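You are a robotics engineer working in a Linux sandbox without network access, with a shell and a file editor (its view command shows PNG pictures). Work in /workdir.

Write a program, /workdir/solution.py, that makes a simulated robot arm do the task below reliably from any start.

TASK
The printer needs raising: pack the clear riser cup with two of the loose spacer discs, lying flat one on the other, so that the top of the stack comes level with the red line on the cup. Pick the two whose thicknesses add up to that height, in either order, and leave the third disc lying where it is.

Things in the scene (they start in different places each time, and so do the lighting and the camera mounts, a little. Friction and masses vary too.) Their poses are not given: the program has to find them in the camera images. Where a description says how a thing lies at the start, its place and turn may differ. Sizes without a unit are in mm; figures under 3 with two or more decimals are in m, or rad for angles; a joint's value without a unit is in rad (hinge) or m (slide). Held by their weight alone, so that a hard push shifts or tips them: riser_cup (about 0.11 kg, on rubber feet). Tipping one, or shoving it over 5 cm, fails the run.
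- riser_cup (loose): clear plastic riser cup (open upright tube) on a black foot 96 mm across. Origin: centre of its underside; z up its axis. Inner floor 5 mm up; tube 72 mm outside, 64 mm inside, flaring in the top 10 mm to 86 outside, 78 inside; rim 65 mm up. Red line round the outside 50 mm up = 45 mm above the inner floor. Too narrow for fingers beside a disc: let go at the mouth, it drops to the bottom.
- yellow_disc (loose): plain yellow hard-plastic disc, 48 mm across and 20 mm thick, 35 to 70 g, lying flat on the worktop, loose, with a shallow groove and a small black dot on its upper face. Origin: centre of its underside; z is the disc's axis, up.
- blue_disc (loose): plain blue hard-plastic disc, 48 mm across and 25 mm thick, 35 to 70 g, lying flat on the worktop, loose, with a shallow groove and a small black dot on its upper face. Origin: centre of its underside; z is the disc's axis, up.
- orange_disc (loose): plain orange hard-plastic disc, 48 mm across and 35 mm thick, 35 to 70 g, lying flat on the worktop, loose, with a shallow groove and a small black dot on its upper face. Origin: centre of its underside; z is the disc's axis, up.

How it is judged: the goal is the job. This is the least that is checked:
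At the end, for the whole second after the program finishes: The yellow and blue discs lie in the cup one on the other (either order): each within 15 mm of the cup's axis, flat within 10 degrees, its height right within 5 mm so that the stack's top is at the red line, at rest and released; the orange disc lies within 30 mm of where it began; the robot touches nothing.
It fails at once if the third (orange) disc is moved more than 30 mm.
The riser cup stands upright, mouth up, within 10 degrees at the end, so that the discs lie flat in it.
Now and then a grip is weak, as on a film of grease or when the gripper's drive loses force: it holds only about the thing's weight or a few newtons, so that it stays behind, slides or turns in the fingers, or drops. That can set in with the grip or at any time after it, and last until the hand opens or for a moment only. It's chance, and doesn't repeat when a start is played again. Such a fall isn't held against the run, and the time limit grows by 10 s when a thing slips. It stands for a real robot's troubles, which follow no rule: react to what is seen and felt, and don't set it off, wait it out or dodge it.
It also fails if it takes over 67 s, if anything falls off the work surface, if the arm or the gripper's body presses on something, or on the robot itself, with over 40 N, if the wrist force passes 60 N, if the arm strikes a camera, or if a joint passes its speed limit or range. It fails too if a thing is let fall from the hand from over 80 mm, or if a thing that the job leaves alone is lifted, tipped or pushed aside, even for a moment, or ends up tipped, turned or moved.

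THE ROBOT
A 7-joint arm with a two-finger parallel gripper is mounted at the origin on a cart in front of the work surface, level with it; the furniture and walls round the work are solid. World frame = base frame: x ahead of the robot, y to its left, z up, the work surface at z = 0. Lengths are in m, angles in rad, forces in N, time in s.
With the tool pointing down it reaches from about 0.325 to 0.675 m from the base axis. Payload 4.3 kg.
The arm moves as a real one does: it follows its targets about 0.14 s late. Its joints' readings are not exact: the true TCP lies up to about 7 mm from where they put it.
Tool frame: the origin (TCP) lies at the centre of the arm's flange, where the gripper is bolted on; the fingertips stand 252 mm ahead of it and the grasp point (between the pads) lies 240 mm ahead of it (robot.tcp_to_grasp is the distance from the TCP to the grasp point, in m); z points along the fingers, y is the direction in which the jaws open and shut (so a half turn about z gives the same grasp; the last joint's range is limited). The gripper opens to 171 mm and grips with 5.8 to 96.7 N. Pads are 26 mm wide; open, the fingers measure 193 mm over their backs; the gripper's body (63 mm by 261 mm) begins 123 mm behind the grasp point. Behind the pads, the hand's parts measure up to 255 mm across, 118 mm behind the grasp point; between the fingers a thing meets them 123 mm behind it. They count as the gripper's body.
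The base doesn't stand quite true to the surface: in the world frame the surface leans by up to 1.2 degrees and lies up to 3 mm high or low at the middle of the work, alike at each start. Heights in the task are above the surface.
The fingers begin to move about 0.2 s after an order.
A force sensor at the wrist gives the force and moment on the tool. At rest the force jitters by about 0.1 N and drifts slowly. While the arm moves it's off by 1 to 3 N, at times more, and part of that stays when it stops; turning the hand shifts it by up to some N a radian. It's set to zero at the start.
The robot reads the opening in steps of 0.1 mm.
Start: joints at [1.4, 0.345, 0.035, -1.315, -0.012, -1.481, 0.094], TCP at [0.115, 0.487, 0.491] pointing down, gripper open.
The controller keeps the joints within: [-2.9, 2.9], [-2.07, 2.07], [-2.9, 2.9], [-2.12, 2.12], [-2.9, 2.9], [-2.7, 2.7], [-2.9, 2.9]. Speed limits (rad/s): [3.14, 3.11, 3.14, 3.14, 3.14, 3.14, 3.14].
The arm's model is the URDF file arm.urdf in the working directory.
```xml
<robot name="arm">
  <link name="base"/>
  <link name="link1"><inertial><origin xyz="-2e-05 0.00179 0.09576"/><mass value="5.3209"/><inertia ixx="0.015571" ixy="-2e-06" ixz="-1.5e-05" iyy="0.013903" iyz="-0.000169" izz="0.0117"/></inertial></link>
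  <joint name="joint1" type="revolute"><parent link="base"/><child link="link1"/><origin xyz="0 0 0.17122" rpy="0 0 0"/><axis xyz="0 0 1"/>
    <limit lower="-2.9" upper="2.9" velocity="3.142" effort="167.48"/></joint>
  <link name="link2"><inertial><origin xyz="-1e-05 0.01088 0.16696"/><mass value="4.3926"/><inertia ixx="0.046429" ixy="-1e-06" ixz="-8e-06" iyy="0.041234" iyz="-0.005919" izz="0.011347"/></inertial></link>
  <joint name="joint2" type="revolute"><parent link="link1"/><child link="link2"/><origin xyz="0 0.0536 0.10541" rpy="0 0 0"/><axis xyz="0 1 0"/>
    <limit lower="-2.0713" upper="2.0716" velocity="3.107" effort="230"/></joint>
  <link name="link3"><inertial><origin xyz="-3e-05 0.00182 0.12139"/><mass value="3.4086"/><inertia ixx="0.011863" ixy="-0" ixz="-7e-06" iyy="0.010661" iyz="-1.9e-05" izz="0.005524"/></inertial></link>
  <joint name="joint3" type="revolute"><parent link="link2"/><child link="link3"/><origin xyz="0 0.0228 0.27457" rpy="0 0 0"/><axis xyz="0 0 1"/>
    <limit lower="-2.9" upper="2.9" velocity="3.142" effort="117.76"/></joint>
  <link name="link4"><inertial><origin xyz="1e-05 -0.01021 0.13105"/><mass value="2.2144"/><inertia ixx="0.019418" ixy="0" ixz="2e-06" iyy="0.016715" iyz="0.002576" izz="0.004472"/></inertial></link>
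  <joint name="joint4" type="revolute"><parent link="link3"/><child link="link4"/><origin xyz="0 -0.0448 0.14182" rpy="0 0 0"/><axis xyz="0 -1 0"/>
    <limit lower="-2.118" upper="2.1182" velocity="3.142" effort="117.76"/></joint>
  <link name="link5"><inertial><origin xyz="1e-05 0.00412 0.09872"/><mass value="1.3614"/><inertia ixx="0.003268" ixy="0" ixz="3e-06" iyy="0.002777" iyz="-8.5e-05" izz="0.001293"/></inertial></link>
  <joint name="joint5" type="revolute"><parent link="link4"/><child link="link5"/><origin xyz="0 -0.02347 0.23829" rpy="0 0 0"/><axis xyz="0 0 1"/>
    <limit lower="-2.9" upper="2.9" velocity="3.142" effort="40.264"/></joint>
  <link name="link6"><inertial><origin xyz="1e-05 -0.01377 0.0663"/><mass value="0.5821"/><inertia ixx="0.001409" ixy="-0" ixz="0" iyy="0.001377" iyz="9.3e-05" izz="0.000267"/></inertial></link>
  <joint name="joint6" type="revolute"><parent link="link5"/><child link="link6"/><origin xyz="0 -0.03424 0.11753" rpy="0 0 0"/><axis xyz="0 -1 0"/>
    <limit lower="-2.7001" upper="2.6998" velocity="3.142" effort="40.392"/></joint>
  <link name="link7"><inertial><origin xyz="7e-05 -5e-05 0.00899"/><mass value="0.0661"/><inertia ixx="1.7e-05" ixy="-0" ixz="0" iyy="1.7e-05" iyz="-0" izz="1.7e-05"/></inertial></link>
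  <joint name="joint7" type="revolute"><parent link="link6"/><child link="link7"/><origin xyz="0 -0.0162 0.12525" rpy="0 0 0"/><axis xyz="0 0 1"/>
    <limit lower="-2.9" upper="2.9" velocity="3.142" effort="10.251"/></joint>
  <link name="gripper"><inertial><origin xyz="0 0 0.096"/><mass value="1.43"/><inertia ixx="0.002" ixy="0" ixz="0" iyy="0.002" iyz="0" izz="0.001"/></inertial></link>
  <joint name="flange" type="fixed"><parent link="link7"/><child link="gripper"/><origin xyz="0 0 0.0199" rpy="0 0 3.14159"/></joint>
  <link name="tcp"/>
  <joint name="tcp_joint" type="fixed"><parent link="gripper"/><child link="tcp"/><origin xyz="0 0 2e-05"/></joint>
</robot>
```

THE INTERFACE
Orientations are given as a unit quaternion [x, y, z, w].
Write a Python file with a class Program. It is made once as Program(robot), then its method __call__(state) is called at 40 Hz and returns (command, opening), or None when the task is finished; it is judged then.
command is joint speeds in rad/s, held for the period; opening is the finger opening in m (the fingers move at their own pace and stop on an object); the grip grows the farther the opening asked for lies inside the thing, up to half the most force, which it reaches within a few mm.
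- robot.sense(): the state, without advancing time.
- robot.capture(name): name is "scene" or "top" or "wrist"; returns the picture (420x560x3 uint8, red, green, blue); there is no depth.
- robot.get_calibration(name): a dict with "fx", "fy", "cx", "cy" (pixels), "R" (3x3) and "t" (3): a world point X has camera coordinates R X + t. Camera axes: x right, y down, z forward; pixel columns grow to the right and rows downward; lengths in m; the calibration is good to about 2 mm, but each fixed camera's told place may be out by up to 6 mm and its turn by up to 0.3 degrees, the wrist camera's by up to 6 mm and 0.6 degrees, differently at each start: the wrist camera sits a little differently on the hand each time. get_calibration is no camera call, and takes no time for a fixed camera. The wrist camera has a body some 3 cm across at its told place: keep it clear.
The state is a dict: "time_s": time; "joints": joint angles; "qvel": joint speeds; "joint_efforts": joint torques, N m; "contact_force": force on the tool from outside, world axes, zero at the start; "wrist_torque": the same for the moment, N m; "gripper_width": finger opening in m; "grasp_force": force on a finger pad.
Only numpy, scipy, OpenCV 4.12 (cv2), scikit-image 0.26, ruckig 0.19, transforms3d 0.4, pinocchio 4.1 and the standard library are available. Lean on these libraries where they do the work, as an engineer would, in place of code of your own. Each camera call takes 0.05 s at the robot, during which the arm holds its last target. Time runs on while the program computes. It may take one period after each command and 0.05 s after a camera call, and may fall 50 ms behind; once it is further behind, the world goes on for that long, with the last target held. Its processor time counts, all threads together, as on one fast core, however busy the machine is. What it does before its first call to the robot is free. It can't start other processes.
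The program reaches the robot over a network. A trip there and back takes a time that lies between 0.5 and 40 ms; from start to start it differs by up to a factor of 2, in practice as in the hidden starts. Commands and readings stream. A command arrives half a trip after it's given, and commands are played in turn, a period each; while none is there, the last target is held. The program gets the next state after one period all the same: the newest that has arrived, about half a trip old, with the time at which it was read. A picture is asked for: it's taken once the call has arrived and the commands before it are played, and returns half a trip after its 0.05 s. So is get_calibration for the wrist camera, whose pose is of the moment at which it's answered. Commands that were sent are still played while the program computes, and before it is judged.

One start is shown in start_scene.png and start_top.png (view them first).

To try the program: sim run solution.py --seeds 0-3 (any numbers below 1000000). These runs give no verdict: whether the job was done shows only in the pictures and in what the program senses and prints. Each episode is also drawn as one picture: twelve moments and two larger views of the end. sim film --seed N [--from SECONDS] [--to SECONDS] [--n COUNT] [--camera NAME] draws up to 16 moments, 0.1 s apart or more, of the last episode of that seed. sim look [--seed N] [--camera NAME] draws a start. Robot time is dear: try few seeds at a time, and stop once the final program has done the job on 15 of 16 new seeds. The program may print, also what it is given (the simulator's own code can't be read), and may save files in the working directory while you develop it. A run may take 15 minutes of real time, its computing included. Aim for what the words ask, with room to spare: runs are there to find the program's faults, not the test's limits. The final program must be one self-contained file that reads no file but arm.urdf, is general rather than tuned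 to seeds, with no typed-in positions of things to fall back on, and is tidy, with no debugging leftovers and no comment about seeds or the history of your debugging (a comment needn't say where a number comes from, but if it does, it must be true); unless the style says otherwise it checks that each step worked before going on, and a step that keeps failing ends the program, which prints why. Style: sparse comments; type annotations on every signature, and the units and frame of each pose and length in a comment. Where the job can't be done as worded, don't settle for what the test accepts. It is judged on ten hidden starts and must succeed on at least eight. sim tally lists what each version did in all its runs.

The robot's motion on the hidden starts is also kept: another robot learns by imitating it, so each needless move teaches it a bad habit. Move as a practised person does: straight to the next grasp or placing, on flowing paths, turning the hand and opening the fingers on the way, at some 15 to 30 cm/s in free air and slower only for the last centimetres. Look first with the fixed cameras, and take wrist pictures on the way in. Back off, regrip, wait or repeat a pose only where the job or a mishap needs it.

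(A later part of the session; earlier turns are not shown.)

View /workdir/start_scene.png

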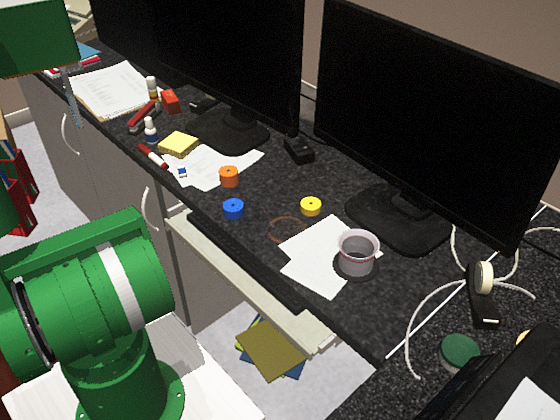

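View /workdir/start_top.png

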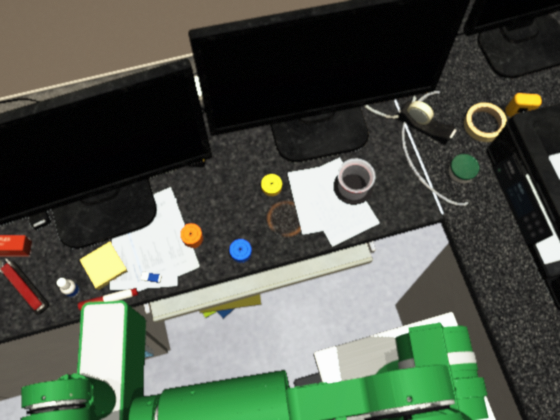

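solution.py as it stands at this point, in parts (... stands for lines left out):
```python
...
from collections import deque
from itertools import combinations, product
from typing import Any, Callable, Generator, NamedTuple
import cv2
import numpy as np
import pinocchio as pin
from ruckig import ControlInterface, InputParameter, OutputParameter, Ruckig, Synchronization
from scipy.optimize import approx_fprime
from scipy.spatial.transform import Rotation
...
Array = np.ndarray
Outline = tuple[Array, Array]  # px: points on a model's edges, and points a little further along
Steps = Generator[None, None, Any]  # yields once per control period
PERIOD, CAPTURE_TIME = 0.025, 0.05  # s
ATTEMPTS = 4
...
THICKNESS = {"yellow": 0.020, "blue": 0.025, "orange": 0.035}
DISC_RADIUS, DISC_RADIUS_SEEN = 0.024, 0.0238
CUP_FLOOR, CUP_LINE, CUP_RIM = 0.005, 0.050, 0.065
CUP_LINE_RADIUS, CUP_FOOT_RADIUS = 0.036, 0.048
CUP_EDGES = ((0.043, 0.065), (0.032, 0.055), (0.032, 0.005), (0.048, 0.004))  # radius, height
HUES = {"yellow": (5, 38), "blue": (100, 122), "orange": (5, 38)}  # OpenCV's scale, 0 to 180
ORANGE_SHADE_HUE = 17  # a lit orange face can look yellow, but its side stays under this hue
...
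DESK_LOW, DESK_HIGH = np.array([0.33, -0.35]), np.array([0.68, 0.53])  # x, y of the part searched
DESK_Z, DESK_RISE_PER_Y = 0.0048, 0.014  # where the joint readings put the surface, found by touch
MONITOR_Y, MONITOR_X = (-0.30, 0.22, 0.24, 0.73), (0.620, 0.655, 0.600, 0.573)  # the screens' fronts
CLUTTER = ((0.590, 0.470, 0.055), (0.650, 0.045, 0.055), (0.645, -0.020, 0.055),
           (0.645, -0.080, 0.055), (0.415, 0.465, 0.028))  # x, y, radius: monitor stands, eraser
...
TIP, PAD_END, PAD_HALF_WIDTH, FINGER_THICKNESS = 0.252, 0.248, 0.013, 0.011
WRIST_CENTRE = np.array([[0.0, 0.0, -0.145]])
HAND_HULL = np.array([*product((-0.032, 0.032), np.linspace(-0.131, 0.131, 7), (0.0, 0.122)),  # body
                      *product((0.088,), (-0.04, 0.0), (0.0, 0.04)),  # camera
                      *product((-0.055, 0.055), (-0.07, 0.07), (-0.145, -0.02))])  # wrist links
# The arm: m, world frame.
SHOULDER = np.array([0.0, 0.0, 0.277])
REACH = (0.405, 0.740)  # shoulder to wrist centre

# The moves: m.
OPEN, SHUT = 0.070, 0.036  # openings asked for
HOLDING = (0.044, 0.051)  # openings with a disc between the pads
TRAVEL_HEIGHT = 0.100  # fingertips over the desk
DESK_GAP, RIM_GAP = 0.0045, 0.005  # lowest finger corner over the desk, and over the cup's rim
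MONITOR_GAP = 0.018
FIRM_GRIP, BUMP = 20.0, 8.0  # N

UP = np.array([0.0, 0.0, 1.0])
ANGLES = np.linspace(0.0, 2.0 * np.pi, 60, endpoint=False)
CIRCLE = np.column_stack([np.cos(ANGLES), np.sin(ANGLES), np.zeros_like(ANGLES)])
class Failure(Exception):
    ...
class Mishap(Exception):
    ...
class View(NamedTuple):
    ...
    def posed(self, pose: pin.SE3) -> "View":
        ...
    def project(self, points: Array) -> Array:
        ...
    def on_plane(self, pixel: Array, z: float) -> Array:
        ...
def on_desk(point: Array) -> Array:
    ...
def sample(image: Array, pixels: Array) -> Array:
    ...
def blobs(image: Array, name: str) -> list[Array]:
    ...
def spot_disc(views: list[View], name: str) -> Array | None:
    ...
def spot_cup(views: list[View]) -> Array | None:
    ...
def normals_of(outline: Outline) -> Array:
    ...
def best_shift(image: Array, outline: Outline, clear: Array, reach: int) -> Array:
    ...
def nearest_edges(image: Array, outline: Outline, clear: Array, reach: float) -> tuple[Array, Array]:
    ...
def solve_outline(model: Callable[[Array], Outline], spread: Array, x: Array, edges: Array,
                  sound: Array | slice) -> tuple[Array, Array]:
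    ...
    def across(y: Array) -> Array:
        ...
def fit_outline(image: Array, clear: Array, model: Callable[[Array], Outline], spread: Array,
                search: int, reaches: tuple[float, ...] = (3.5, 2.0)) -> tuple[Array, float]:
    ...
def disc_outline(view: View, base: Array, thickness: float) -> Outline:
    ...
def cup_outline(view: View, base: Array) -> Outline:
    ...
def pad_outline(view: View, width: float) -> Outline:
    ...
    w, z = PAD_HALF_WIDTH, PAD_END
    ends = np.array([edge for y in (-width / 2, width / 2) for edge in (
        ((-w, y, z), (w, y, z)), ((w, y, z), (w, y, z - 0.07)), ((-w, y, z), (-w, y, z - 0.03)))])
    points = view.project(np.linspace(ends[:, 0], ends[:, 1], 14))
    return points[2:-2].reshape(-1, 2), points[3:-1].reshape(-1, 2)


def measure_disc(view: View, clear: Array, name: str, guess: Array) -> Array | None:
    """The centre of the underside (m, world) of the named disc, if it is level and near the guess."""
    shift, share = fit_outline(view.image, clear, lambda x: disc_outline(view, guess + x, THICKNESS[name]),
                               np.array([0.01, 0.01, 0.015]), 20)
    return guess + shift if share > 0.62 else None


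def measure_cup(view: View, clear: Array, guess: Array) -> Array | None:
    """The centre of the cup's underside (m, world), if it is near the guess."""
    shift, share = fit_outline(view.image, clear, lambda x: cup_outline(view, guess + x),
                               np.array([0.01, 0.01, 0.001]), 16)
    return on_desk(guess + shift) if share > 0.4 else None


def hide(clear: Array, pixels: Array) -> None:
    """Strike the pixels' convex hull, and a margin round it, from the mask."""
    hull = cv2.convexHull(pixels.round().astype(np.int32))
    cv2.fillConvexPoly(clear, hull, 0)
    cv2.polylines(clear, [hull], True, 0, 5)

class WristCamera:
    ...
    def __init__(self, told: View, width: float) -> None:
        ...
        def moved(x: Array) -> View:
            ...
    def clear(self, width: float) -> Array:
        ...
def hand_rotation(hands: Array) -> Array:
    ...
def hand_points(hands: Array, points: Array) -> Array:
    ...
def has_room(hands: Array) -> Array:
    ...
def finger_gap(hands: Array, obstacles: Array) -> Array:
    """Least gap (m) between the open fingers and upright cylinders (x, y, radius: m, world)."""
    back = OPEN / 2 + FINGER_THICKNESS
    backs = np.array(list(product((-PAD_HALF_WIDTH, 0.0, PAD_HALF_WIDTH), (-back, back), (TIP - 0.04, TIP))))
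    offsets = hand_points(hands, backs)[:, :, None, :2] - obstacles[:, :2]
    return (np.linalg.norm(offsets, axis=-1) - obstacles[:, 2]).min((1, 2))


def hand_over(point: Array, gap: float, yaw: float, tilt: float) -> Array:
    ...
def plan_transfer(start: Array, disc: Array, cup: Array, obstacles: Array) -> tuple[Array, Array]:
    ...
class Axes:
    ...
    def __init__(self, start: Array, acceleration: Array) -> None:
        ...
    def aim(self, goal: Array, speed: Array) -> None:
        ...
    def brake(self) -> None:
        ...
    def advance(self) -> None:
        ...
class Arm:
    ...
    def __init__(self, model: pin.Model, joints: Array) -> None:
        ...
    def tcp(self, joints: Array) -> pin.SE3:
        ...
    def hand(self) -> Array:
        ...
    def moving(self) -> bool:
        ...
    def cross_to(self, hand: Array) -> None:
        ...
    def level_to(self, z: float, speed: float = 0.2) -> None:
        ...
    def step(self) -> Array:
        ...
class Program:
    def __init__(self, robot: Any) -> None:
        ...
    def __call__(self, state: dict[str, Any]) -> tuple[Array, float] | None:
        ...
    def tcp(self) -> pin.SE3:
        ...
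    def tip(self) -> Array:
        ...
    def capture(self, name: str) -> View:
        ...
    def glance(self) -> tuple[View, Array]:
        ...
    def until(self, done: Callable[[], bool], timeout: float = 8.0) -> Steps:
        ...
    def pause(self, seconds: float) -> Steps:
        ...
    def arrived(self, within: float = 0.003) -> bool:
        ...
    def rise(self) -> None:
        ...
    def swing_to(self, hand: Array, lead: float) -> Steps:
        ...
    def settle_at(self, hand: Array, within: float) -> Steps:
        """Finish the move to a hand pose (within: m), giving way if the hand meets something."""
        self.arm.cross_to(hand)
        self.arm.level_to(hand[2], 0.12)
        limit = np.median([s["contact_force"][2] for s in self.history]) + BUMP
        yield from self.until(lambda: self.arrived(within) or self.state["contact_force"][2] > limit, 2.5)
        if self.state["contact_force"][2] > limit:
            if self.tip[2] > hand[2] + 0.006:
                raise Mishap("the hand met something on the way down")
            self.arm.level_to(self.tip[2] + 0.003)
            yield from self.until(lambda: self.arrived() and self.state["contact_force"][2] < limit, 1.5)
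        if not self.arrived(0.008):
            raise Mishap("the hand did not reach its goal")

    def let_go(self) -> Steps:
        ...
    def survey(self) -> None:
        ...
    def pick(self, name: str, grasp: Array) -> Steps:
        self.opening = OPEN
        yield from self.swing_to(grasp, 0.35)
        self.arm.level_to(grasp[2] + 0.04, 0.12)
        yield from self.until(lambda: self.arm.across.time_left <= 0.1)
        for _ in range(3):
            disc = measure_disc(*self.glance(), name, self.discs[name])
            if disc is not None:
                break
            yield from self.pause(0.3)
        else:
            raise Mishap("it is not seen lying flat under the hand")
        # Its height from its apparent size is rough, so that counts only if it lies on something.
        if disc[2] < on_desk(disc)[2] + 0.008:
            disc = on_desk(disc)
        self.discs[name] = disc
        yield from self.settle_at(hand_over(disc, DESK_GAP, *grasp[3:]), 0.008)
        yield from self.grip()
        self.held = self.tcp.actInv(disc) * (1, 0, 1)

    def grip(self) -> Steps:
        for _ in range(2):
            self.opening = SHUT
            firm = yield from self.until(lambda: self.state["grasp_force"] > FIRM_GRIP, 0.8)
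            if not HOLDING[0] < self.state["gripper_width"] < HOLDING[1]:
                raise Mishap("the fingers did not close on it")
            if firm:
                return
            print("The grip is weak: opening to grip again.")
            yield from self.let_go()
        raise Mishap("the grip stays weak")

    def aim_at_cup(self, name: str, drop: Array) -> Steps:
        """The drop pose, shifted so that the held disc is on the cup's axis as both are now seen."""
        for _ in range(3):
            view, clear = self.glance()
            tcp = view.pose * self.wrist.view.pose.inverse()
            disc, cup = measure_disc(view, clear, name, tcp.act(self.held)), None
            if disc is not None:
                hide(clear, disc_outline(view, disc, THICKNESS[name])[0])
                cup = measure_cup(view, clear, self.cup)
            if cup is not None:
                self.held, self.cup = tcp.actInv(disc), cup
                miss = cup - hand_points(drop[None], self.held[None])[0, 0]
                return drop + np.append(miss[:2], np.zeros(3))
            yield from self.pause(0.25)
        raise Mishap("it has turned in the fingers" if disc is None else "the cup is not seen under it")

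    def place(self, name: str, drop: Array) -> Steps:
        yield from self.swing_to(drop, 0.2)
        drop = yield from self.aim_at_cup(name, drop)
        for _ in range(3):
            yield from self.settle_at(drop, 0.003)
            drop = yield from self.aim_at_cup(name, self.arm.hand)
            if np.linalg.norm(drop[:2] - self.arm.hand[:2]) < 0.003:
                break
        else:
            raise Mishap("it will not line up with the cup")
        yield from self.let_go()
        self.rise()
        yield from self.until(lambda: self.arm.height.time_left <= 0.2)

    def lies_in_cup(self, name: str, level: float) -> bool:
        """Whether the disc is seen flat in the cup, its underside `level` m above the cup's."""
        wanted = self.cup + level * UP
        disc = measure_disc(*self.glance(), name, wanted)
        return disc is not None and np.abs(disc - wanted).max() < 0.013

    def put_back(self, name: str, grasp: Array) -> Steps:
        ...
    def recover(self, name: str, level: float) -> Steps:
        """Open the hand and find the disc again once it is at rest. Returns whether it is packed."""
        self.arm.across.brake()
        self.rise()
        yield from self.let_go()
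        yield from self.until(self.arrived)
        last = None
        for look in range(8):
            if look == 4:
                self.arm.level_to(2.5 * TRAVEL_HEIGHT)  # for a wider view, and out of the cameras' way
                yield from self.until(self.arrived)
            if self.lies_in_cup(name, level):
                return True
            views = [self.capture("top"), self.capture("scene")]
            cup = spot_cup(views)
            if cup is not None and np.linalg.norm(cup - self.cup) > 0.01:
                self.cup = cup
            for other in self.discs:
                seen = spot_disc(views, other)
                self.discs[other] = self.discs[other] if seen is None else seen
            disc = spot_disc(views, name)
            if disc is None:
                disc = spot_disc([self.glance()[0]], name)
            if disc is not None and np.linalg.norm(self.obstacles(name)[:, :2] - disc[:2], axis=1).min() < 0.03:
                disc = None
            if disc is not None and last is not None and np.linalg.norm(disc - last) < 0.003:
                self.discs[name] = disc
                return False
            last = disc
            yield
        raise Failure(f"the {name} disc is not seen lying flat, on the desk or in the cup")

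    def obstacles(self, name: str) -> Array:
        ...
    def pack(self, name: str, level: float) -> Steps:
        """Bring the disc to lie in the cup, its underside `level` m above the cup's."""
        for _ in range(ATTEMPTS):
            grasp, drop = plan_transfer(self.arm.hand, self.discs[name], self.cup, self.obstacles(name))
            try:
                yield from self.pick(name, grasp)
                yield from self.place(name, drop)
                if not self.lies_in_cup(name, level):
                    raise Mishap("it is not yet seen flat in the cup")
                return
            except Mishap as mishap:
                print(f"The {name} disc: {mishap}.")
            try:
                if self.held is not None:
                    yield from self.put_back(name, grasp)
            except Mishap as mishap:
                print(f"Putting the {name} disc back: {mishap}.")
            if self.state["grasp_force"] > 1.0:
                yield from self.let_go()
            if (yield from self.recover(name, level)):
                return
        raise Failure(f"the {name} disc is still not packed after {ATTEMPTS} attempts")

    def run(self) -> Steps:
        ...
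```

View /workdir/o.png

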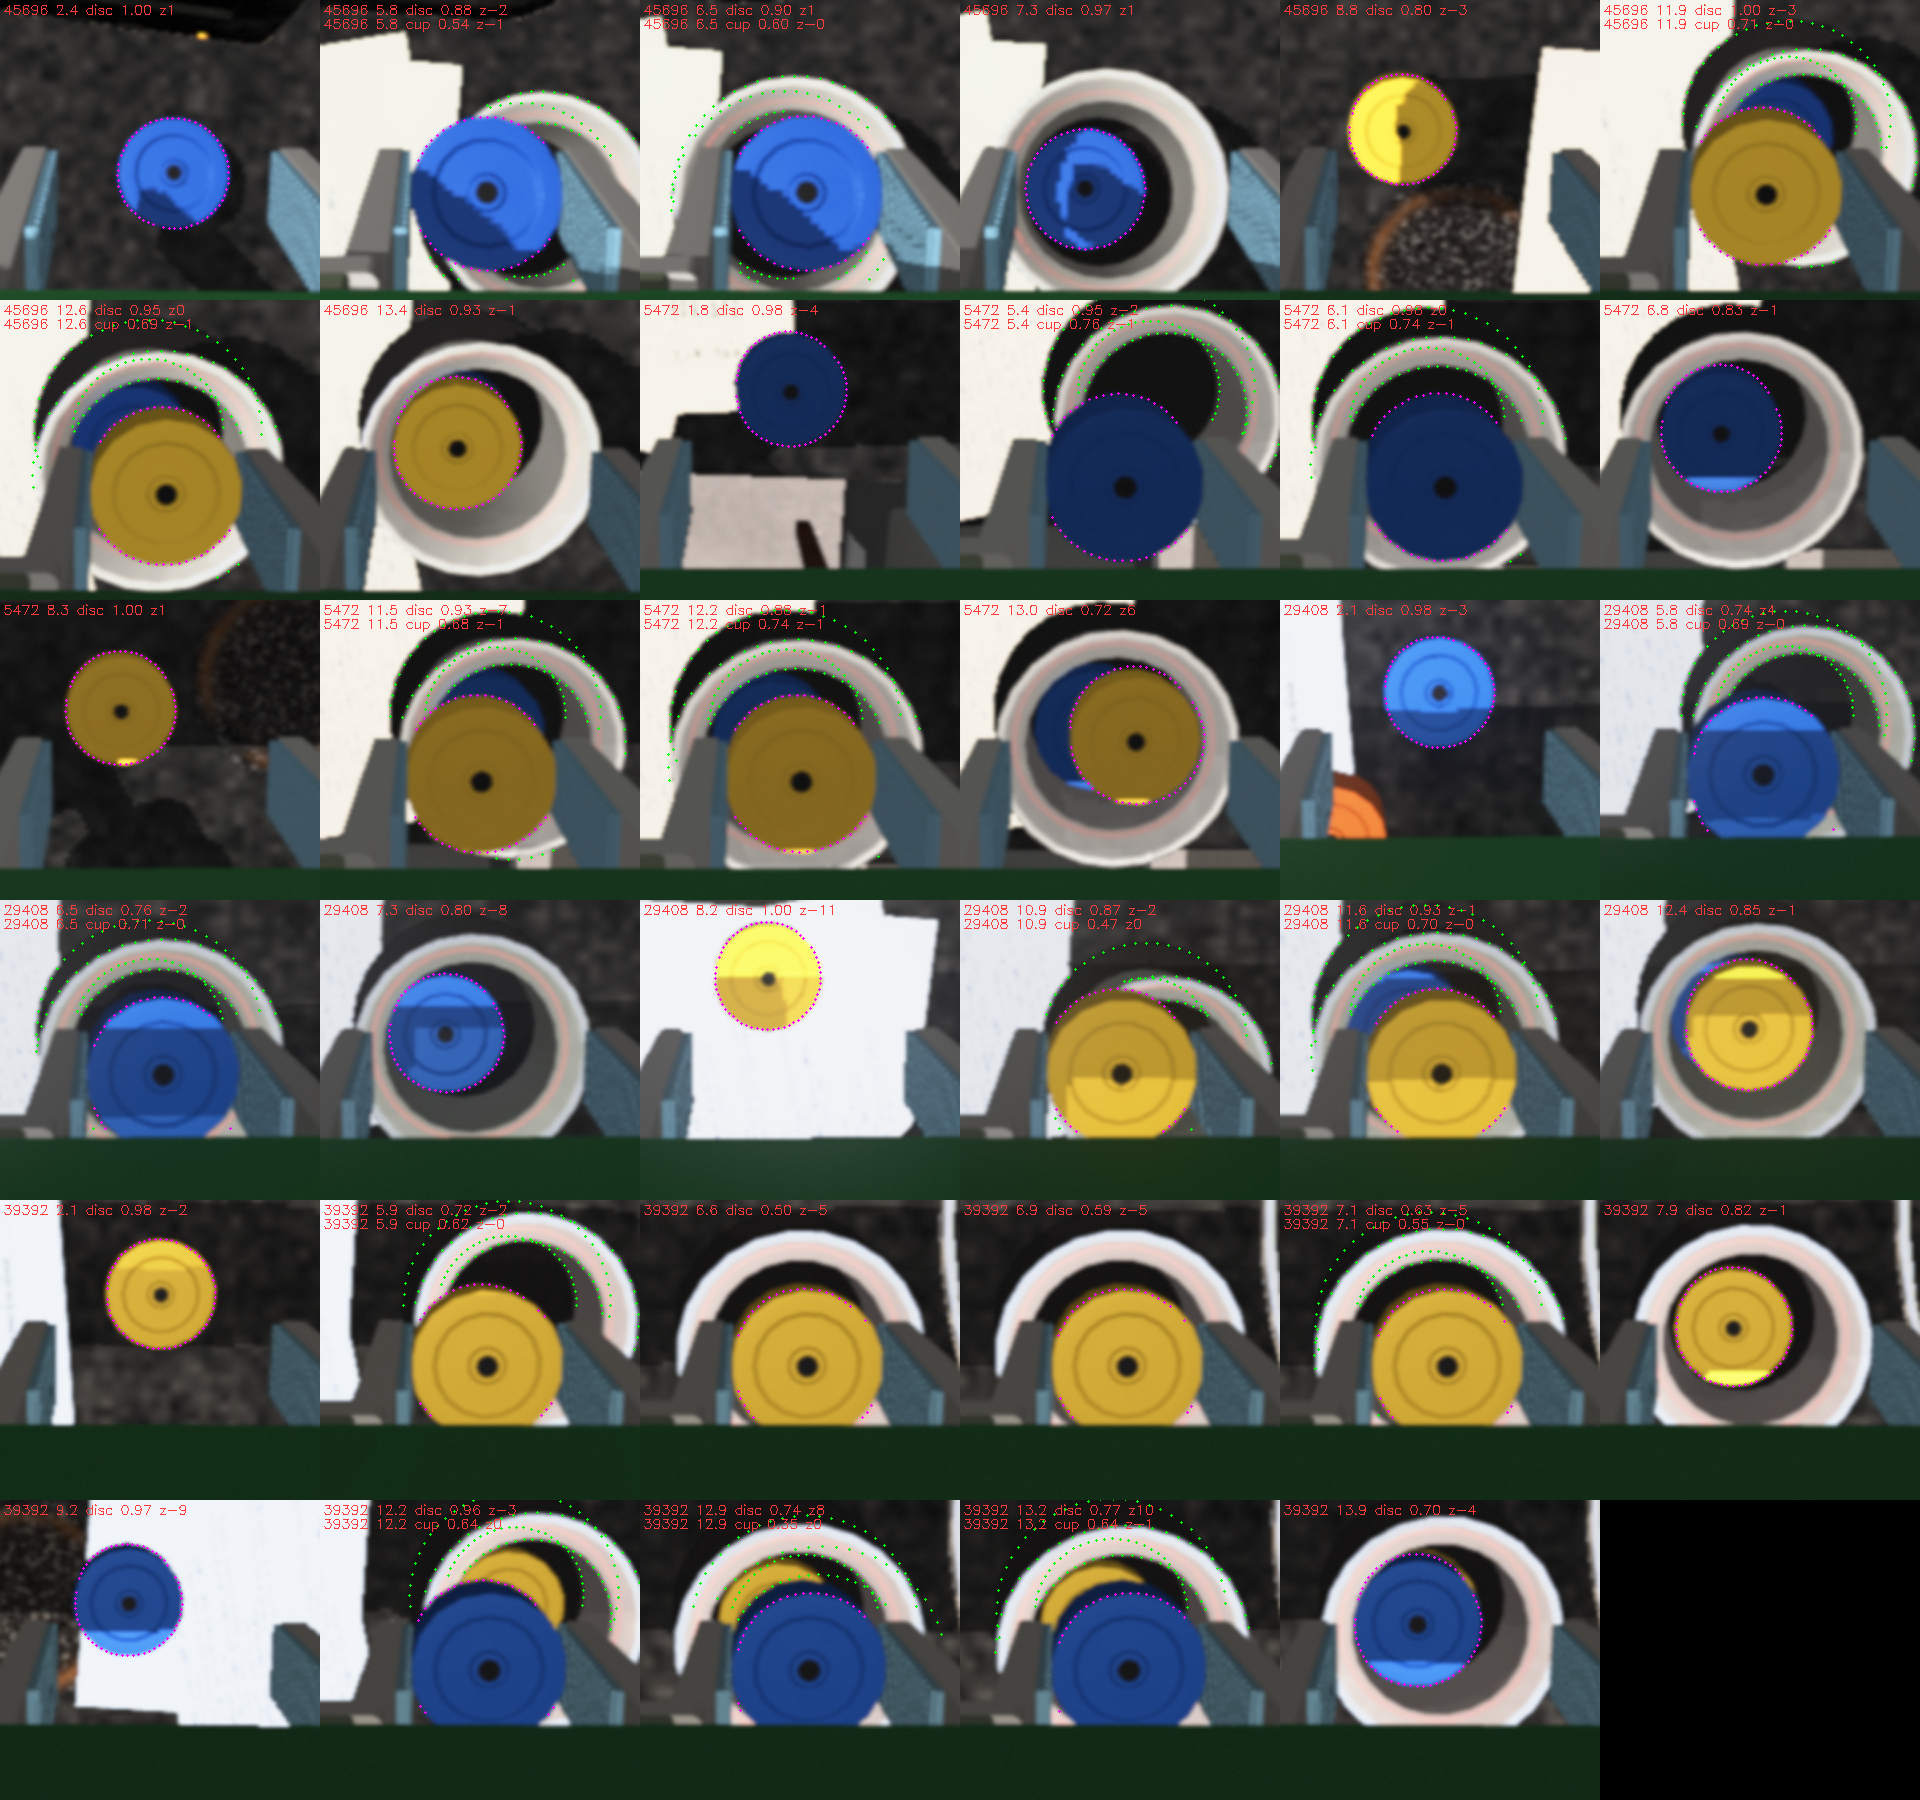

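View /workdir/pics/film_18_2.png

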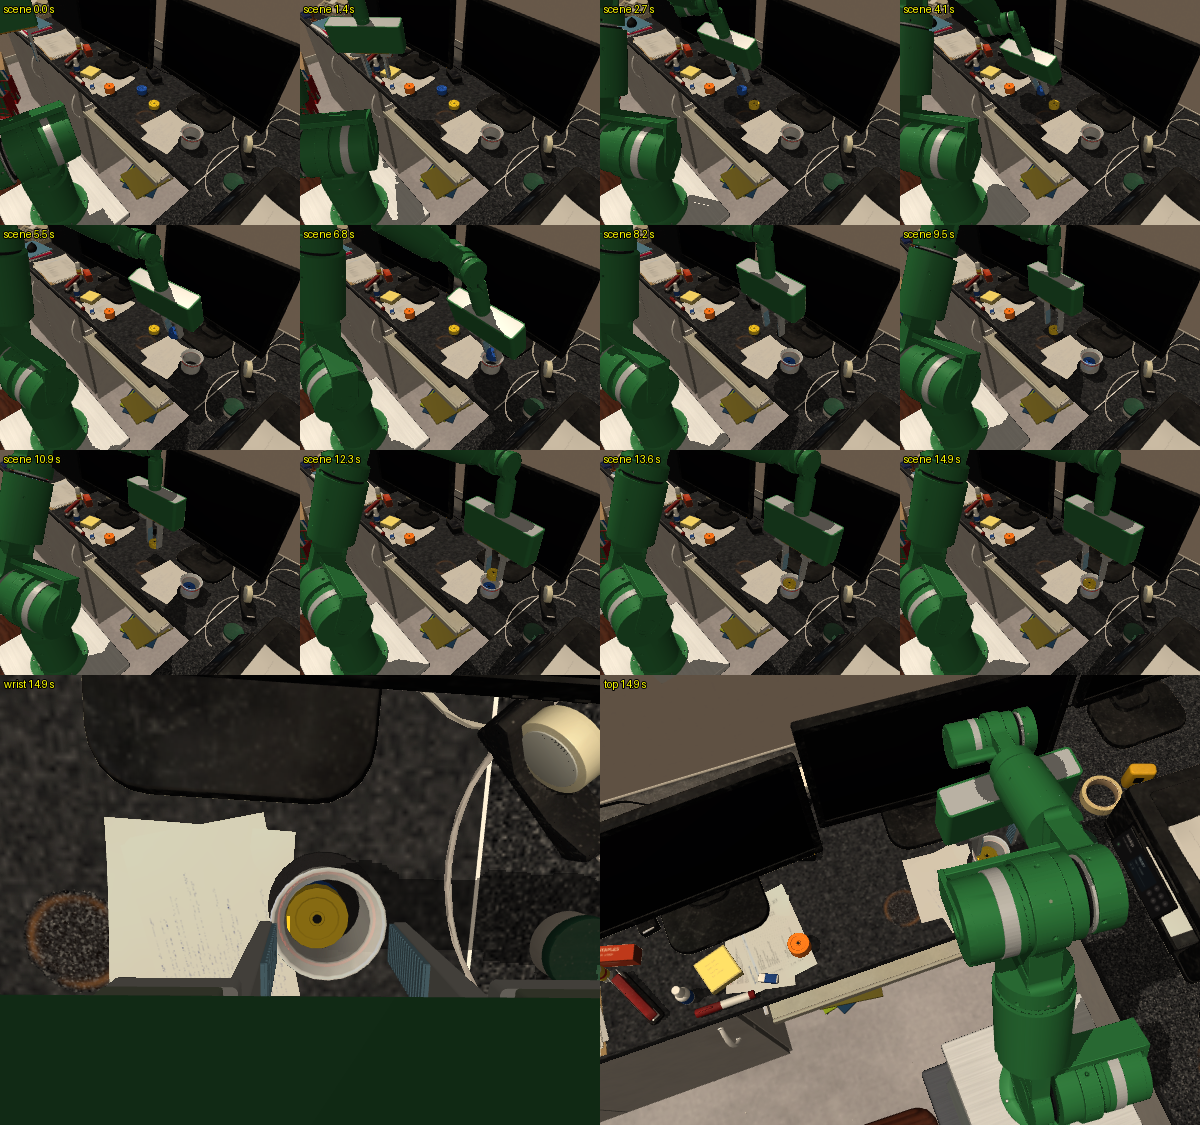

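```bash
cd /workdir; python - <<'E'
import pickle,numpy as np
np.set_printoptions(precision=1,suppress=True)
log,_,_=pickle.load(open('data/run_5472.pkl','rb'))
for s,h,o,t in log:
    if 6.0<s['time_s']<6.7: print(round(s['time_s'],3),o,round(s['gripper_width']*1e3,1),round(s['grasp_force'],1),t*1e3,s['contact_force'])
E
sim film --seed 3 --from 6.25 --to 6.95 --n 8 --camera wrist
```

```text
6.017 0.036 47.2 48.3 [434.7 -53.9  78.8] [-0.1 -1.  -1.7]
6.042 0.036 47.2 48.3 [434.4 -54.   77.4] [-0.3 -1.2 -1.1]
6.067 0.07 47.2 48.3 [434.2 -54.   76.5] [-0.2 -1.2 -1.3]
6.142 0.07 47.2 48.3 [434.1 -54.3  75. ] [ 0.1 -1.2 -1.1]
6.167 0.07 47.2 48.3 [434.2 -54.3  74.9] [ 0.  -0.9 -0.8]
6.192 0.07 47.2 48.3 [434.2 -54.3  74.8] [ 0.3 -0.9 -0.4]
6.217 0.07 47.2 48.3 [434.3 -54.3  74.7] [-0.2 -1.  -0.5]
6.242 0.07 47.2 48.3 [434.3 -54.4  74.7] [-0.  -1.  -0.4]
6.267 0.07 47.2 48.3 [434.3 -54.4  74.6] [ 0.1 -0.9 -0.7]
6.292 0.07 47.2 48.3 [434.3 -54.4  74.6] [ 0.  -0.8 -0.6]
6.317 0.07 47.2 48.3 [434.3 -54.4  74.6] [ 0.  -0.9 -0.7]
6.342 0.07 48.2 0.0 [434.2 -54.4  74.6] [ 0.  -1.1 -0.1]
6.367 0.07 50.3 0.0 [434.2 -54.5  74.6] [ 0.  -1.  -0.2]
6.392 0.07 52.8 0.0 [434.2 -54.4  74.5] [ 0.1 -1.  -0.1]
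6.417 0.07 55.8 0.0 [434.2 -54.4  74.5] [ 0.2 -0.9 -0.3]
6.442 0.07 58.9 0.0 [434.2 -54.4  74.5] [ 0.2 -0.9 -0.1]
6.467 0.07 62.3 0.0 [434.2 -54.4  74.5] [ 0.1 -0.8 -0.1]
6.492 0.07 65.3 0.0 [434.1 -54.5  74.5] [ 0.2 -1.  -0. ]
6.517 0.07 67.2 0.0 [434.1 -54.5  74.5] [-0.1 -1.1  0.1]
6.542 0.07 68.4 0.0 [434.1 -54.4  74.5] [ 0.1 -0.9 -0. ]
6.567 0.07 69.0 0.0 [434.2 -54.4  74.5] [ 0.1 -0.8  0.1]
6.592 0.07 69.4 0.0 [434.1 -54.4  74.5] [ 0.3 -1.  -0. ]
6.617 0.07 69.7 0.0 [434.1 -54.4  74.5] [ 0.1 -0.9  0. ]
6.642 0.07 69.9 0.0 [434.1 -54.4  74.5] [ 0.2 -1.  -0.2]
6.667 0.07 69.9 0.0 [433.7 -54.5  74.5] [ 1.5 -0.7 -0.4]
6.692 0.07 70.0 0.0 [432.7 -54.4  74.8] [-0.  -0.5 -1.7]
picture: /workdir/pics/part_0_3.png
```

View /workdir/pics/part_0_3.png

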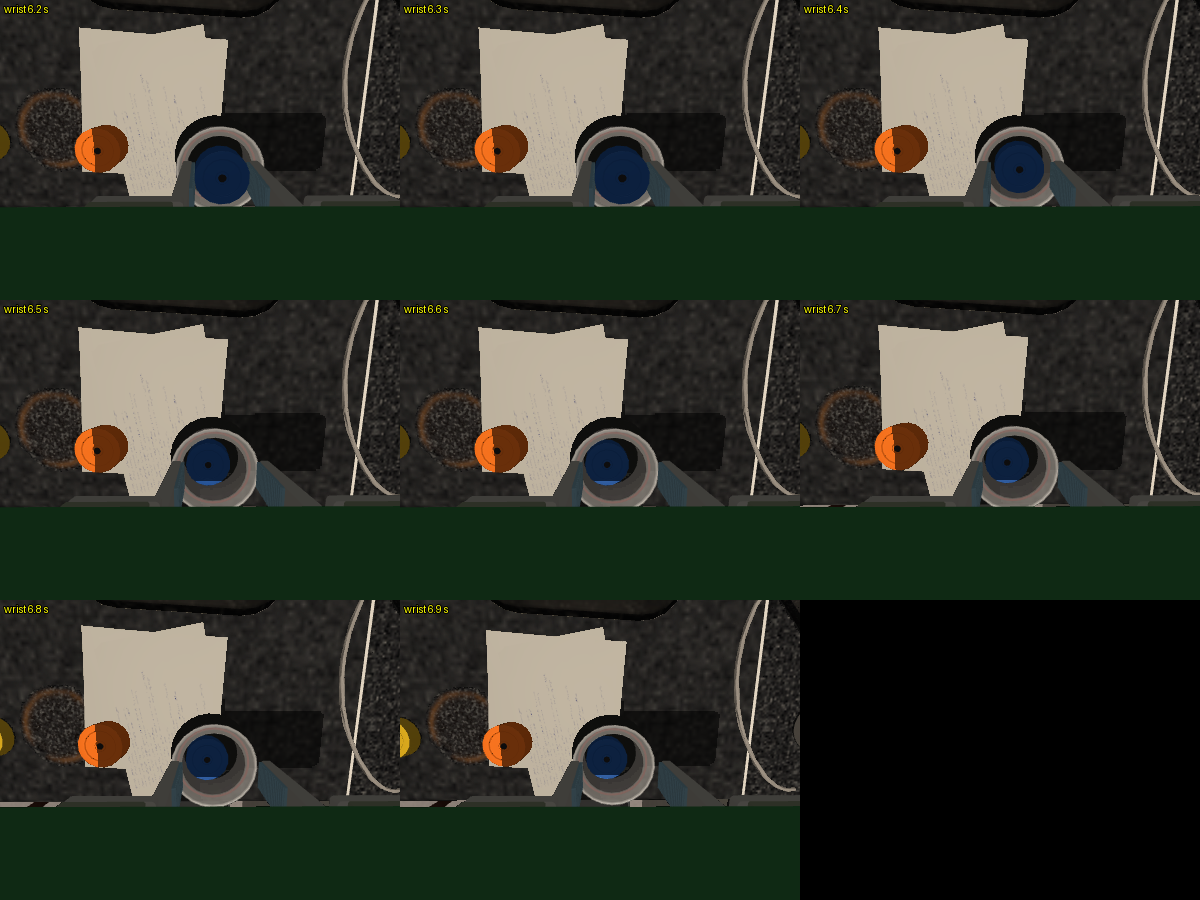

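```bash
cd /workdir; cat > t5.py <<'E'
from solution import *
import pickle,time,glob
np.set_printoptions(precision=2,suppress=True,linewidth=170)
from scipy.optimize import least_squares
rng=np.random.default_rng(0);cases=[];cups=[]
for f in glob.glob('data/run_*.pkl'):
    log,fits,views=pickle.load(open(f,'rb'))
    for t,kind,im,clear,o,x,s in fits:
        v=[View(a[1],a[2],a[3],pin.SE3(a[4])) for a in views if a[1] is im][0]
        if kind=='disc':
            c=o.mean(0);px=im[int(c[1])-10,int(c[0])];n='blue' if px[2]>px[0] else 'yellow'
            p=least_squares(lambda p:(disc_outline(v,p,THICKNESS[n])[0]-o).ravel(),v.on_plane(c,.03)).x;cases.append((f[9:14],t,n,v,clear,p))
        elif s>.4:
            p=least_squares(lambda p:(cup_outline(v,p)[0]-o).ravel(),v.on_plane(o.mean(0),.0)).x;cups.append((f[9:14],t,v,clear,p))
def chroma(im,k):
    f=im.astype(np.float32);return cv2.divide(f,cv2.transform(f,np.ones((3,3)))+k,scale=400,dtype=cv2.CV_8U)
for k in (None,30,100,250):
    S=[];Z=[];N=[];E=[]
    for f,t,n,v,clear,p in cases:
        t0=time.time();im=v.image if k is None else chroma(v.image,k);tc=time.time()-t0
        for j in range(4):
            g=p+np.r_[rng.uniform(-.008,.008,2),0]
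            x,s=fit_outline(im,clear,lambda x:disc_outline(v,g+x,THICKNESS[n]),np.array([.01,.01,.015]),20);S.append(s);Z.append((g+x-p)[2]*1e3);E.append(np.linalg.norm((g+x-p)[:2])*1e3)
        g=p+[.09,0,0];N.append(fit_outline(im,clear,lambda x:disc_outline(v,g+x,THICKNESS[n]),np.array([.01,.01,.015]),20)[1])
    print(k,'share',np.percentile(S,[0,5,20,50]),'z',np.percentile(Z,[0,10,50,90,100]),'xy',np.percentile(E,[50,90,100]),'neg',np.percentile(N,[50,90,100]),tc)
for f,t,v,clear,p in cups:
    R=[];t0=time.time()
    for j in range(12):
        g=on_desk(p+rng.uniform(-.012,.012,3));x,s=fit_outline(v.image,clear,lambda x:cup_outline(v,g+x),np.array([.01,.01,.001]),21);R.append((np.linalg.norm((g+x-p)[:2])*1e3,s))
    R=np.array(R);print(f,round(t,1),R[:,0].max().round(1),R[:,1].min().round(2),R[R[:,0]>2].tolist(),round((time.time()-t0)/12,3))
E
OMP_NUM_THREADS=1 python t5.py
```

```text
None share [0.63 0.7  0.78 0.9 ] z [-4.39 -0.48 -0.    3.61  9.79] xy [0.07 0.91 1.96] neg [0.25 0.41 0.47] 1.1920928955078125e-06
30 share [0.73 0.8  0.87 0.96] z [-8.14 -4.17  0.64 10.29 14.21] xy [1.06 3.22 3.5 ] neg [0.12 0.19 0.53] 0.0017409324645996094
100 share [0.64 0.81 0.88 0.95] z [-11.36  -4.25   0.57   8.05  12.33] xy [0.75 2.95 3.14] neg [0.18 0.28 0.55] 0.0018858909606933594
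250 share [0.76 0.83 0.9  0.95] z [-12.21  -2.85   0.2    5.64   9.28] xy [0.42 2.55 2.98] neg [0.17 0.26 0.33] 0.001714468002319336
39392 5.9 0.1 0.62 [] 0.01
39392 7.1 0.0 0.54 [] 0.01
39392 12.2 0.1 0.63 [] 0.01
39392 13.2 9.5 0.3 [[9.510917817815665, 0.3448275862068966]] 0.011
29408 5.8 0.1 0.68 [] 0.011
29408 6.5 0.0 0.7 [] 0.01
29408 10.9 0.1 0.45 [] 0.01
29408 11.6 0.1 0.66 [] 0.011
5472. 5.4 0.1 0.74 [] 0.011
5472. 6.1 0.1 0.68 [] 0.011
5472. 11.5 0.1 0.66 [] 0.01
5472. 12.2 0.0 0.71 [] 0.01
45696 5.8 0.1 0.54 [] 0.01
45696 6.5 0.1 0.56 [] 0.01
45696 11.9 0.1 0.7 [] 0.01
45696 12.6 0.1 0.69 [] 0.011
```

```bash
cd /workdir; python - <<'E'
s=open('solution.py').read()
def rep(a,b):
    global s
    assert s.count(a)==1,a
    s=s.replace(a,b)
a=s.index('def measure_disc');b=s.index('def measure_cup')
s=s[:a]+'''def measure_disc(view: View, clear: Array, name: str, guess: Array) -> Array | None:
    """The centre of the underside (m, world) of the named disc, if it is level and near the guess.
    The guess's height is kept, because the disc's apparent size gives only a rough one."""
    rgb = view.image.astype(np.float32)
    unshaded = cv2.divide(rgb, cv2.transform(rgb, np.ones((3, 3))) + 250, scale=400, dtype=cv2.CV_8U)
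    shift, share = fit_outline(unshaded, clear, lambda x: disc_outline(view, guess + x, THICKNESS[name]),
                               np.array([0.01, 0.01, 0.015]), 20)
    face = view.project(guess + shift + THICKNESS[name] * UP + 0.5 * DISC_RADIUS * CIRCLE)
    red, _, blue = np.median(sample(rgb, face[None])[0], axis=0)
    if share < 0.6 or (blue - red if name == "blue" else red - blue) < 15:
        return None
    return view.on_plane(face.mean(0), guess[2] + THICKNESS[name]) - THICKNESS[name] * UP


'''+s[b:]
rep("np.array([0.01, 0.01, 0.001]), 16)","np.array([0.01, 0.01, 0.001]), 21)")
rep('''        # Its height from its apparent size is rough, so that counts only if it lies on something.
        if disc[2] < on_desk(disc)[2] + 0.008:
            disc = on_desk(disc)
''','')
rep("TRAVEL_HEIGHT = 0.100","TRAVEL_HEIGHT = 0.095")
rep('''    backs = np.array(list(product((-PAD_HALF_WIDTH, 0.0, PAD_HALF_WIDTH), (-back, back), (TIP - 0.04, TIP))))
    offsets = hand_points(hands, backs)''','''    fingers = np.array(list(product((-PAD_HALF_WIDTH, 0.0, PAD_HALF_WIDTH),
                                    (-back, -OPEN / 2, OPEN / 2, back), (TIP - 0.04, TIP))))
    offsets = hand_points(hands, fingers)''')
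rep('''            if self.state["grasp_force"] > 1.0:
                yield from self.let_go()
''','')
rep('''        self.rise()
        yield from self.let_go()
        yield from self.until(self.arrived)''','''        yield from self.let_go()
        self.rise()
        yield from self.until(self.arrived)''')
rep('''                raise Mishap("the hand met''','''                self.rise()
                raise Mishap("the hand met''')
rep('''        wanted = self.cup + level * UP
        disc = measure_disc(*self.glance(), name, wanted)
        return disc is not None and np.abs(disc - wanted).max() < 0.013''','''        view, clear = self.glance()
        cup = measure_cup(view, clear, self.cup)  # a landing disc shifts it a little
        self.cup = self.cup if cup is None else cup
        disc = measure_disc(view, clear, name, self.cup + level * UP)
        return disc is not None and np.linalg.norm(disc[:2] - self.cup[:2]) < 0.015''')
open('solution.py','w').write(s)
E
sed -i "s/16:'cup'/21:'cup'/" devtail.py
cat > inject.py <<'E'


_Q=Program
class Program(_Q):
    """Test harness: opens the fingers briefly during a carry, to exercise the recovery."""
    def place(s,name,drop):
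        s.done=getattr(s,'done',set())
        if name not in s.done:
            s.done.add(name); d=np.linalg.norm(drop[:2]-s.arm.hand[:2])
            s.tdrop=s.state['time_s']+np.random.default_rng().uniform(0.2,0.6+d/0.28); print('inject at',round(s.tdrop,2))
        return super().place(name,drop)
    def __call__(s,st):
        r=super().__call__(st)
        if r is not None and 0<=st['time_s']-getattr(s,'tdrop',-9)<0.11: return r[0],0.052
        return r
E
cat solution.py devtail.py inject.py > devdrop.py; sim run devdrop.py --seeds 6-11
```

```text
seed 6: ran (16.62 s, 0.06 s of it while the program computed)
  peaks (forces smoothed over 0.04 s; joint_speed as a share of its limit): {'wrist_N': 2.4, 'joint_speed': 0.33}
  printed:
    inject at 4.14
    The yellow disc: it slipped from the fingers.
    inject at 13.85
    The blue disc: it slipped from the fingers.
    Done: the yellow and blue discs lie flat in the cup, up to the red line.
    key 20032 0.0 pad [0.2 1.  2.2] 0.97 | 
    plan [517.7 226.3] [0. 8.] -> [459.  30.] 0
     | 2.3 disc [0.8 3.5 9.2] 1.00 | 5.2 cup [-0.9 -1.8 -0.7] 0.76 | 5.2 disc [-1.5 -0.6  6.6] 0.45 | 5.3 cup [ 0.   0.  -0.5] 0.75 | 5.3 disc [-2.9 -1.  -0. ] 0.42 | 
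    plan [507.9 231.8] [0. 8.] -> [458.1  28.2] 0
     | 6.5 disc [0.7 4.5 9. ] 1.00 | 9.4 disc [-0.1 -0.6 -0.7] 0.80 | 9.4 cup [ 0.3  0.3 -0. ] 0.80 | 10.0 disc [-0.1  0.3 -0.2] 0.85 | 10.0 cup [-0.1 -0.6 -0.2] 0.69 | 10.8 cup [-0.6  1.8  0.2] 0.76 | 10.8 disc [1.9 1.3 8.2] 1.00 | 
    plan [541.1 121.7] [0. 0.] -> [456.7  29.6] 0
     | 11.6 disc [-5.2 -4.2 -7.8] 0.72 | 14.1 disc [-1.  -0.6 -4.6] 0.84 | 14.1 cup [ 0.2  0.7 -0. ] 0.70 | 15.2 cup [-1.2 -1.6 -0.5] 0.70 | 15.2 disc [-0.8 -8.8 -3.2] 0.93
seed 7: ran (24.22 s, 0.07 s of it while the program computed)
  peaks (forces smoothed over 0.04 s; joint_speed as a share of its limit): {'wrist_N': 2.35, 'joint_speed': 0.44}
  printed:
    inject at 4.95
    The yellow disc: it slipped from the fingers.
    inject at 15.85
    The blue disc: it slipped from the fingers.
    Done: the yellow and blue discs lie flat in the cup, up to the red line.
    key 99904 0.0 pad [0.2 3.3 0.3] 0.90 | 
    plan [515.2 231.1] [0. 8.] -> [452. -73.] 0
     | 2.3 disc [0.7 0.7 6.4] 1.00 | 5.7 cup [ 3.5 -0.6 -1.1] 0.77 | 5.7 disc [ 7.9 -1.3 12.2] 0.28 | 5.9 cup [-0.   0.  -1.2] 0.78 | 5.9 disc [ 1.9  7.5 11.6] 0.37 | 
    plan [462.8 -11.1] [-100.    0.] -> [454.5 -73.6] -100
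     | 8.0 disc [ 3.7  6.1 -6.9] 0.73 | 10.4 disc [-0.4 -1.8  0.6] 1.00 | 10.4 cup [ 2.2 -2.  -0.5] 0.67 | 11.1 disc [ 0.2 -0.6  2.8] 1.00 | 11.1 cup [-0.3 -0.6 -0.4] 0.70 | 11.8 cup [0.1 0.1 0.2] 0.68 | 11.8 disc [ 0.3 -1.3  2.8] 0.92 | 
    plan [431.9 174.1] [0. 0.] -> [456.6 -76. ] 0
     | 13.8 disc [2.2 0.3 1.4] 1.00 | 17.0 cup [-2.1 -1.6 -1.1] 0.73 | 17.0 disc [9.  6.8 0.1] 0.53 | 17.1 cup [ 0. -0. -1.] 0.75 | 17.1 disc [ 9.   6.8 -0.4] 0.45 | 
    plan [447.  125.8] [-20.   0.] -> [454.5 -77.6] -20
     | 18.3 disc [ 1.6  0.2 -5.4] 0.83 | 21.2 disc [-1.7 -0.2 -6.2] 0.89 | 21.2 cup [ 0.1  0.5 -0.8] 0.74 | 21.8 disc [-1.9  0.6 -6. ] 1.00 | 21.8 cup [-0.2 -0.4 -0.9] 0.78 | 22.6 cup [ 0.1  0.2 -0.8] 0.67 | 22.6 disc [-1.3  8.6 -2.8] 0.90
seed 8: ran (23.17 s)
  peaks (forces smoothed over 0.04 s; joint_speed as a share of its limit): {'wrist_N': 2.32, 'joint_speed': 0.41}
  printed:
    inject at 5.16
    The blue disc: it slipped from the fingers.
    inject at 15.32
    The yellow disc: it slipped from the fingers.
    Done: the yellow and blue discs lie flat in the cup, up to the red line.
    key 34784 0.0 pad [ 1.2  4.  -0. ] 0.97 | 
    plan [462.6 328.5] [0. 0.] -> [494. -90.] 0
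     | 2.0 disc [-0.7  1.7  0.9] 1.00 | 6.0 cup [ 1.   2.8 -1.3] 0.73 | 6.0 disc [0.8 3.  2. ] 0.46 | 6.2 cup [-0.1  0.  -1.5] 0.72 | 6.2 disc [0.6 3.2 1.1] 0.47 | 
    plan [482.3 -16.1] [-80.   0.] -> [494.9 -87.2] -40
     | 8.1 disc [ 0.3 -0.4 -8.9] 0.75 | 10.8 disc [ 1.  -1.3 -3. ] 1.00 | 10.8 cup [ 0.4 -3.5 -0.7] 0.65 | 11.4 disc [-0.6  0.5 -2.1] 1.00 | 11.4 cup [-0.5 -0.2 -0.9] 0.70 | 12.2 cup [ 1.1 -0.5 -0.4] 0.71 | 12.2 disc [ 4.5 -3.3  2.7] 0.68 | 
    plan [417.7  67.2] [0. 0.] -> [495.9 -91.4] 0
     | 13.3 disc [ 0.3  1.8 -6.2] 0.88 | 16.4 cup [-0.3 -1.3 -1.3] 0.72 | 16.4 disc [10.3 -0.6 -1.6] 0.43 | 16.5 cup [-0.1  0.1 -1.3] 0.72 | 16.5 disc [10.  -1.  -2.5] 0.45 | 
    plan [451.2  28.3] [0. 0.] -> [495.5 -92.6] 0
     | 17.6 disc [ -5.9  -0.9 -14. ] 1.00 | 20.2 disc [-1.1 -0.7 -2.5] 0.95 | 20.2 cup [ 0.3 -0.4 -0.2] 0.75 | 20.9 disc [-0.9  0.4 -3.2] 1.00 | 20.9 cup [-0.6  0.3 -0.3] 0.63 | 21.6 cup [ 0.2  0.3 -0.6] 0.63 | 21.6 disc [-1.3  7.6  1.5] 0.97
seed 9: ran (18.17 s)
  peaks (forces smoothed over 0.04 s; joint_speed as a share of its limit): {'wrist_N': 2.29, 'joint_speed': 0.19}
  printed:
    inject at 5.1
    The yellow disc: it slipped from the fingers.
    inject at 10.07
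    The blue disc: it slipped from the fingers.
    Done: the yellow and blue discs lie flat in the cup, up to the red line.
    key 96320 0.0 pad [-0.3  0.1 -0.2] 0.95 | 
    plan [479.9 357.7] [0. 0.] -> [478.  29.] 0
     | 2.0 disc [-3.6 -5.  -1.8] 0.90 | 5.3 disc [-1.4 -0.7 -3.6] 0.93 | 5.3 cup [ 0.9 -5.8 -0. ] 0.60 | 6.5 cup [ 0.8 -6.6 -1.1] 0.73 | 6.5 disc [7.4 4.5 5.5] 0.80 | 
    plan [409.1 266.8] [0. 0.] -> [479.8  16.6] 0
     | 7.9 disc [-3.2 -4.3 -2.9] 0.72 | 11.1 cup [ 0.   0.  -1.3] 0.73 | 11.1 disc [12.2  7.1 -2.6] 0.60 | 11.3 cup [-0.  -0.1 -1.2] 0.75 | 11.3 disc [12.5  7.1 -1.8] 0.60 | 
    plan [440.1 178.7] [0. 0.] -> [479.7  16.6] 0
     | 12.5 disc [-0.2 -2.6  1.9] 0.87 | 15.2 disc [-2.1 -0.7 -5.7] 1.00 | 15.2 cup [ 0.2 -0.2  0.2] 0.60 | 15.9 disc [-1.8 -0.5 -4.9] 0.90 | 15.9 cup [-0.5  0.2 -0.4] 0.62 | 16.6 cup [ 0.2 -0.2 -0.5] 0.60 | 16.6 disc [-7.4  4.6 -2.4] 0.97
seed 10: ran (19.26 s)
  peaks (forces smoothed over 0.04 s; joint_speed as a share of its limit): {'wrist_N': 2.28, 'joint_speed': 0.2}
  printed:
    inject at 4.35
    The yellow disc: it slipped from the fingers.
    inject at 13.91
    The blue disc: it slipped from the fingers.
    Stopped: the blue disc is not seen lying flat, on the desk or in the cup.
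    key 20896 0.0 pad [ 2.9  5.6 -4.3] 0.97 | 
    plan [417.3 313.6] [0. 0.] -> [485. -69.] 0
     | 1.8 disc [ 0.5 -3.4  7. ] 1.00 | 4.5 cup [-10.2  13.6  -0.1] 0.04 | 4.5 disc [-15.7   5.7  -4.5] 0.23 | 4.7 cup [-10.8  13.6  -0.2] 0.06 | 4.7 disc [-15.8  10.5  -1.7] 0.18 | 
    plan [413.9 309.5] [0. 0.] -> [485. -69.] 0
     | 5.2 disc [ 1.1 -3.8  8.4] 1.00 | 8.6 disc [-0.6 -0.6 -2.1] 0.93 | 8.6 cup [ 2.6 -4.9 -0.7] 0.74 | 9.3 disc [0.3 0.6 1.3] 0.95 | 9.3 cup [-0.2 -0.4 -0.4] 0.72 | 10.0 cup [-1.2  3.  -0.5] 0.71 | 10.0 disc [-0.  4.  5.] 1.00 | 
    plan [411.3 131. ] [0. 0.] -> [486.2 -71.4] 0
     | 11.3 disc [-1.3 -7.6  4. ] 0.95 | 14.2 disc [ -2.1  -0.9 -11.3] 0.83 | 14.2 cup [ 0.   0.3 -0.6] 0.75 | 15.3 cup [-0.1 -0.4 -0.9] 0.68 | 15.3 disc [ 0.5 -9.5 -0.1] 0.38 | 15.5 cup [ 0.1  0.  -0.7] 0.68 | 15.5 disc [ 0.3 -9.5 -0. ] 0.45 | 15.7 cup [ 0.1  0.  -0.8] 0.69 | 15.7 disc [ 0.5 -9.5  0.1] 0.47 | 15.8 cup [-0.1  0.  -0.8] 0.69 | 15.8 disc [ 0.4 -9.5 -0.3] 0.45 | 17.2 cup [ 1.3  0.3 -0.6] 0.59 | 17.2 disc [ 1.8 -8.3  2. ] 0.58 | 17.4 cup [ 0.  -0.  -0.6] 0.60 | 17.4 disc [ 1.8 -8.2  3.2] 0.53 | 17.6 cup [-0.1  0.1 -0.7] 0.60 | 17.6 disc [ 1.6 -8.4  2. ] 0.55 | 17.8 cup [ 0.1 -0.1 -0.8] 0.61 | 17.8 disc [ 1.6 -8.3  1.3] 0.57
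seed 11: ran (23.25 s)
  peaks (forces smoothed over 0.04 s; joint_speed as a share of its limit): {'wrist_N': 2.84, 'joint_speed': 0.5}
  printed:
    inject at 4.82
    The blue disc: it slipped from the fingers.
    inject at 14.91
    The yellow disc: it slipped from the fingers.
    Done: the yellow and blue discs lie flat in the cup, up to the red line.
    key 84288 0.0 pad [ 3.6  0.2 -4.5] 1.00 | 
    plan [513.4 280.8] [0. 8.] -> [ 452. -137.] 0
     | 2.2 disc [10.9  3.3 11.9] 1.00 | 5.8 cup [10.8 -2.  -0.1] 0.70 | 5.8 disc [ 7.1  0.4 -3.8] 0.55 | 6.0 cup [12.8 -1.8 -0.2] 0.66 | 6.0 disc [7.3 1.6 0.7] 0.61 | 
    plan [461.   53.4] [-50.   0.] -> [ 450. -137.] -50
     | 7.4 disc [  8.9   5.8 -12.9] 0.93 | 10.2 disc [-0.6 -0.2 -2.9] 0.88 | 10.2 cup [12.5 -1.9  0.2] 0.61 | 10.9 disc [-0.   0.9 -2.3] 1.00 | 10.9 cup [0.1 1.5 0. ] 0.65 | 11.6 cup [0.4 3.1 1.2] 0.66 | 11.6 disc [1.3 1.4 2.7] 0.87 | 
    plan [436.2  96.8] [0. 0.] -> [ 463.  -134.4] 0
     | 13.0 disc [11.8  4.2  5.8] 0.85 | 16.0 cup [-0.8 -1.6 -0.7] 0.59 | 16.0 disc [  3.7   5.1 -13.5] 0.72 | 16.2 cup [-0.   0.1 -0.6] 0.61 | 16.2 disc [  4.    5.8 -11.7] 0.68 | 
    plan [438.   80.3] [0. 0.] -> [ 462.2 -135.8] 0
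     | 17.4 disc [ 9.3  0.7 -8. ] 0.85 | 20.3 disc [-0.6  0.6  0.8] 0.93 | 20.3 cup [ 0.6 -1.5  0.7] 0.55 | 20.9 disc [ 0.  -0.3 -1. ] 1.00 | 20.9 cup [-0.9  1.4 -0.3] 0.62 | 21.7 cup [ 0.3 -0.   0.8] 0.63 | 21.7 disc [0.8 4.5 2.4] 0.95
seed 6 drawn, picture: /workdir/pics/film_24_6.png
seed 7 drawn, picture: /workdir/pics/film_24_7.png
seed 8 drawn, picture: /workdir/pics/film_24_8.png
seed 9 drawn, picture: /workdir/pics/film_24_9.png
seed 10 drawn, picture: /workdir/pics/film_24_10.png
seed 11 drawn, picture: /workdir/pics/film_24_11.png
6 run
```

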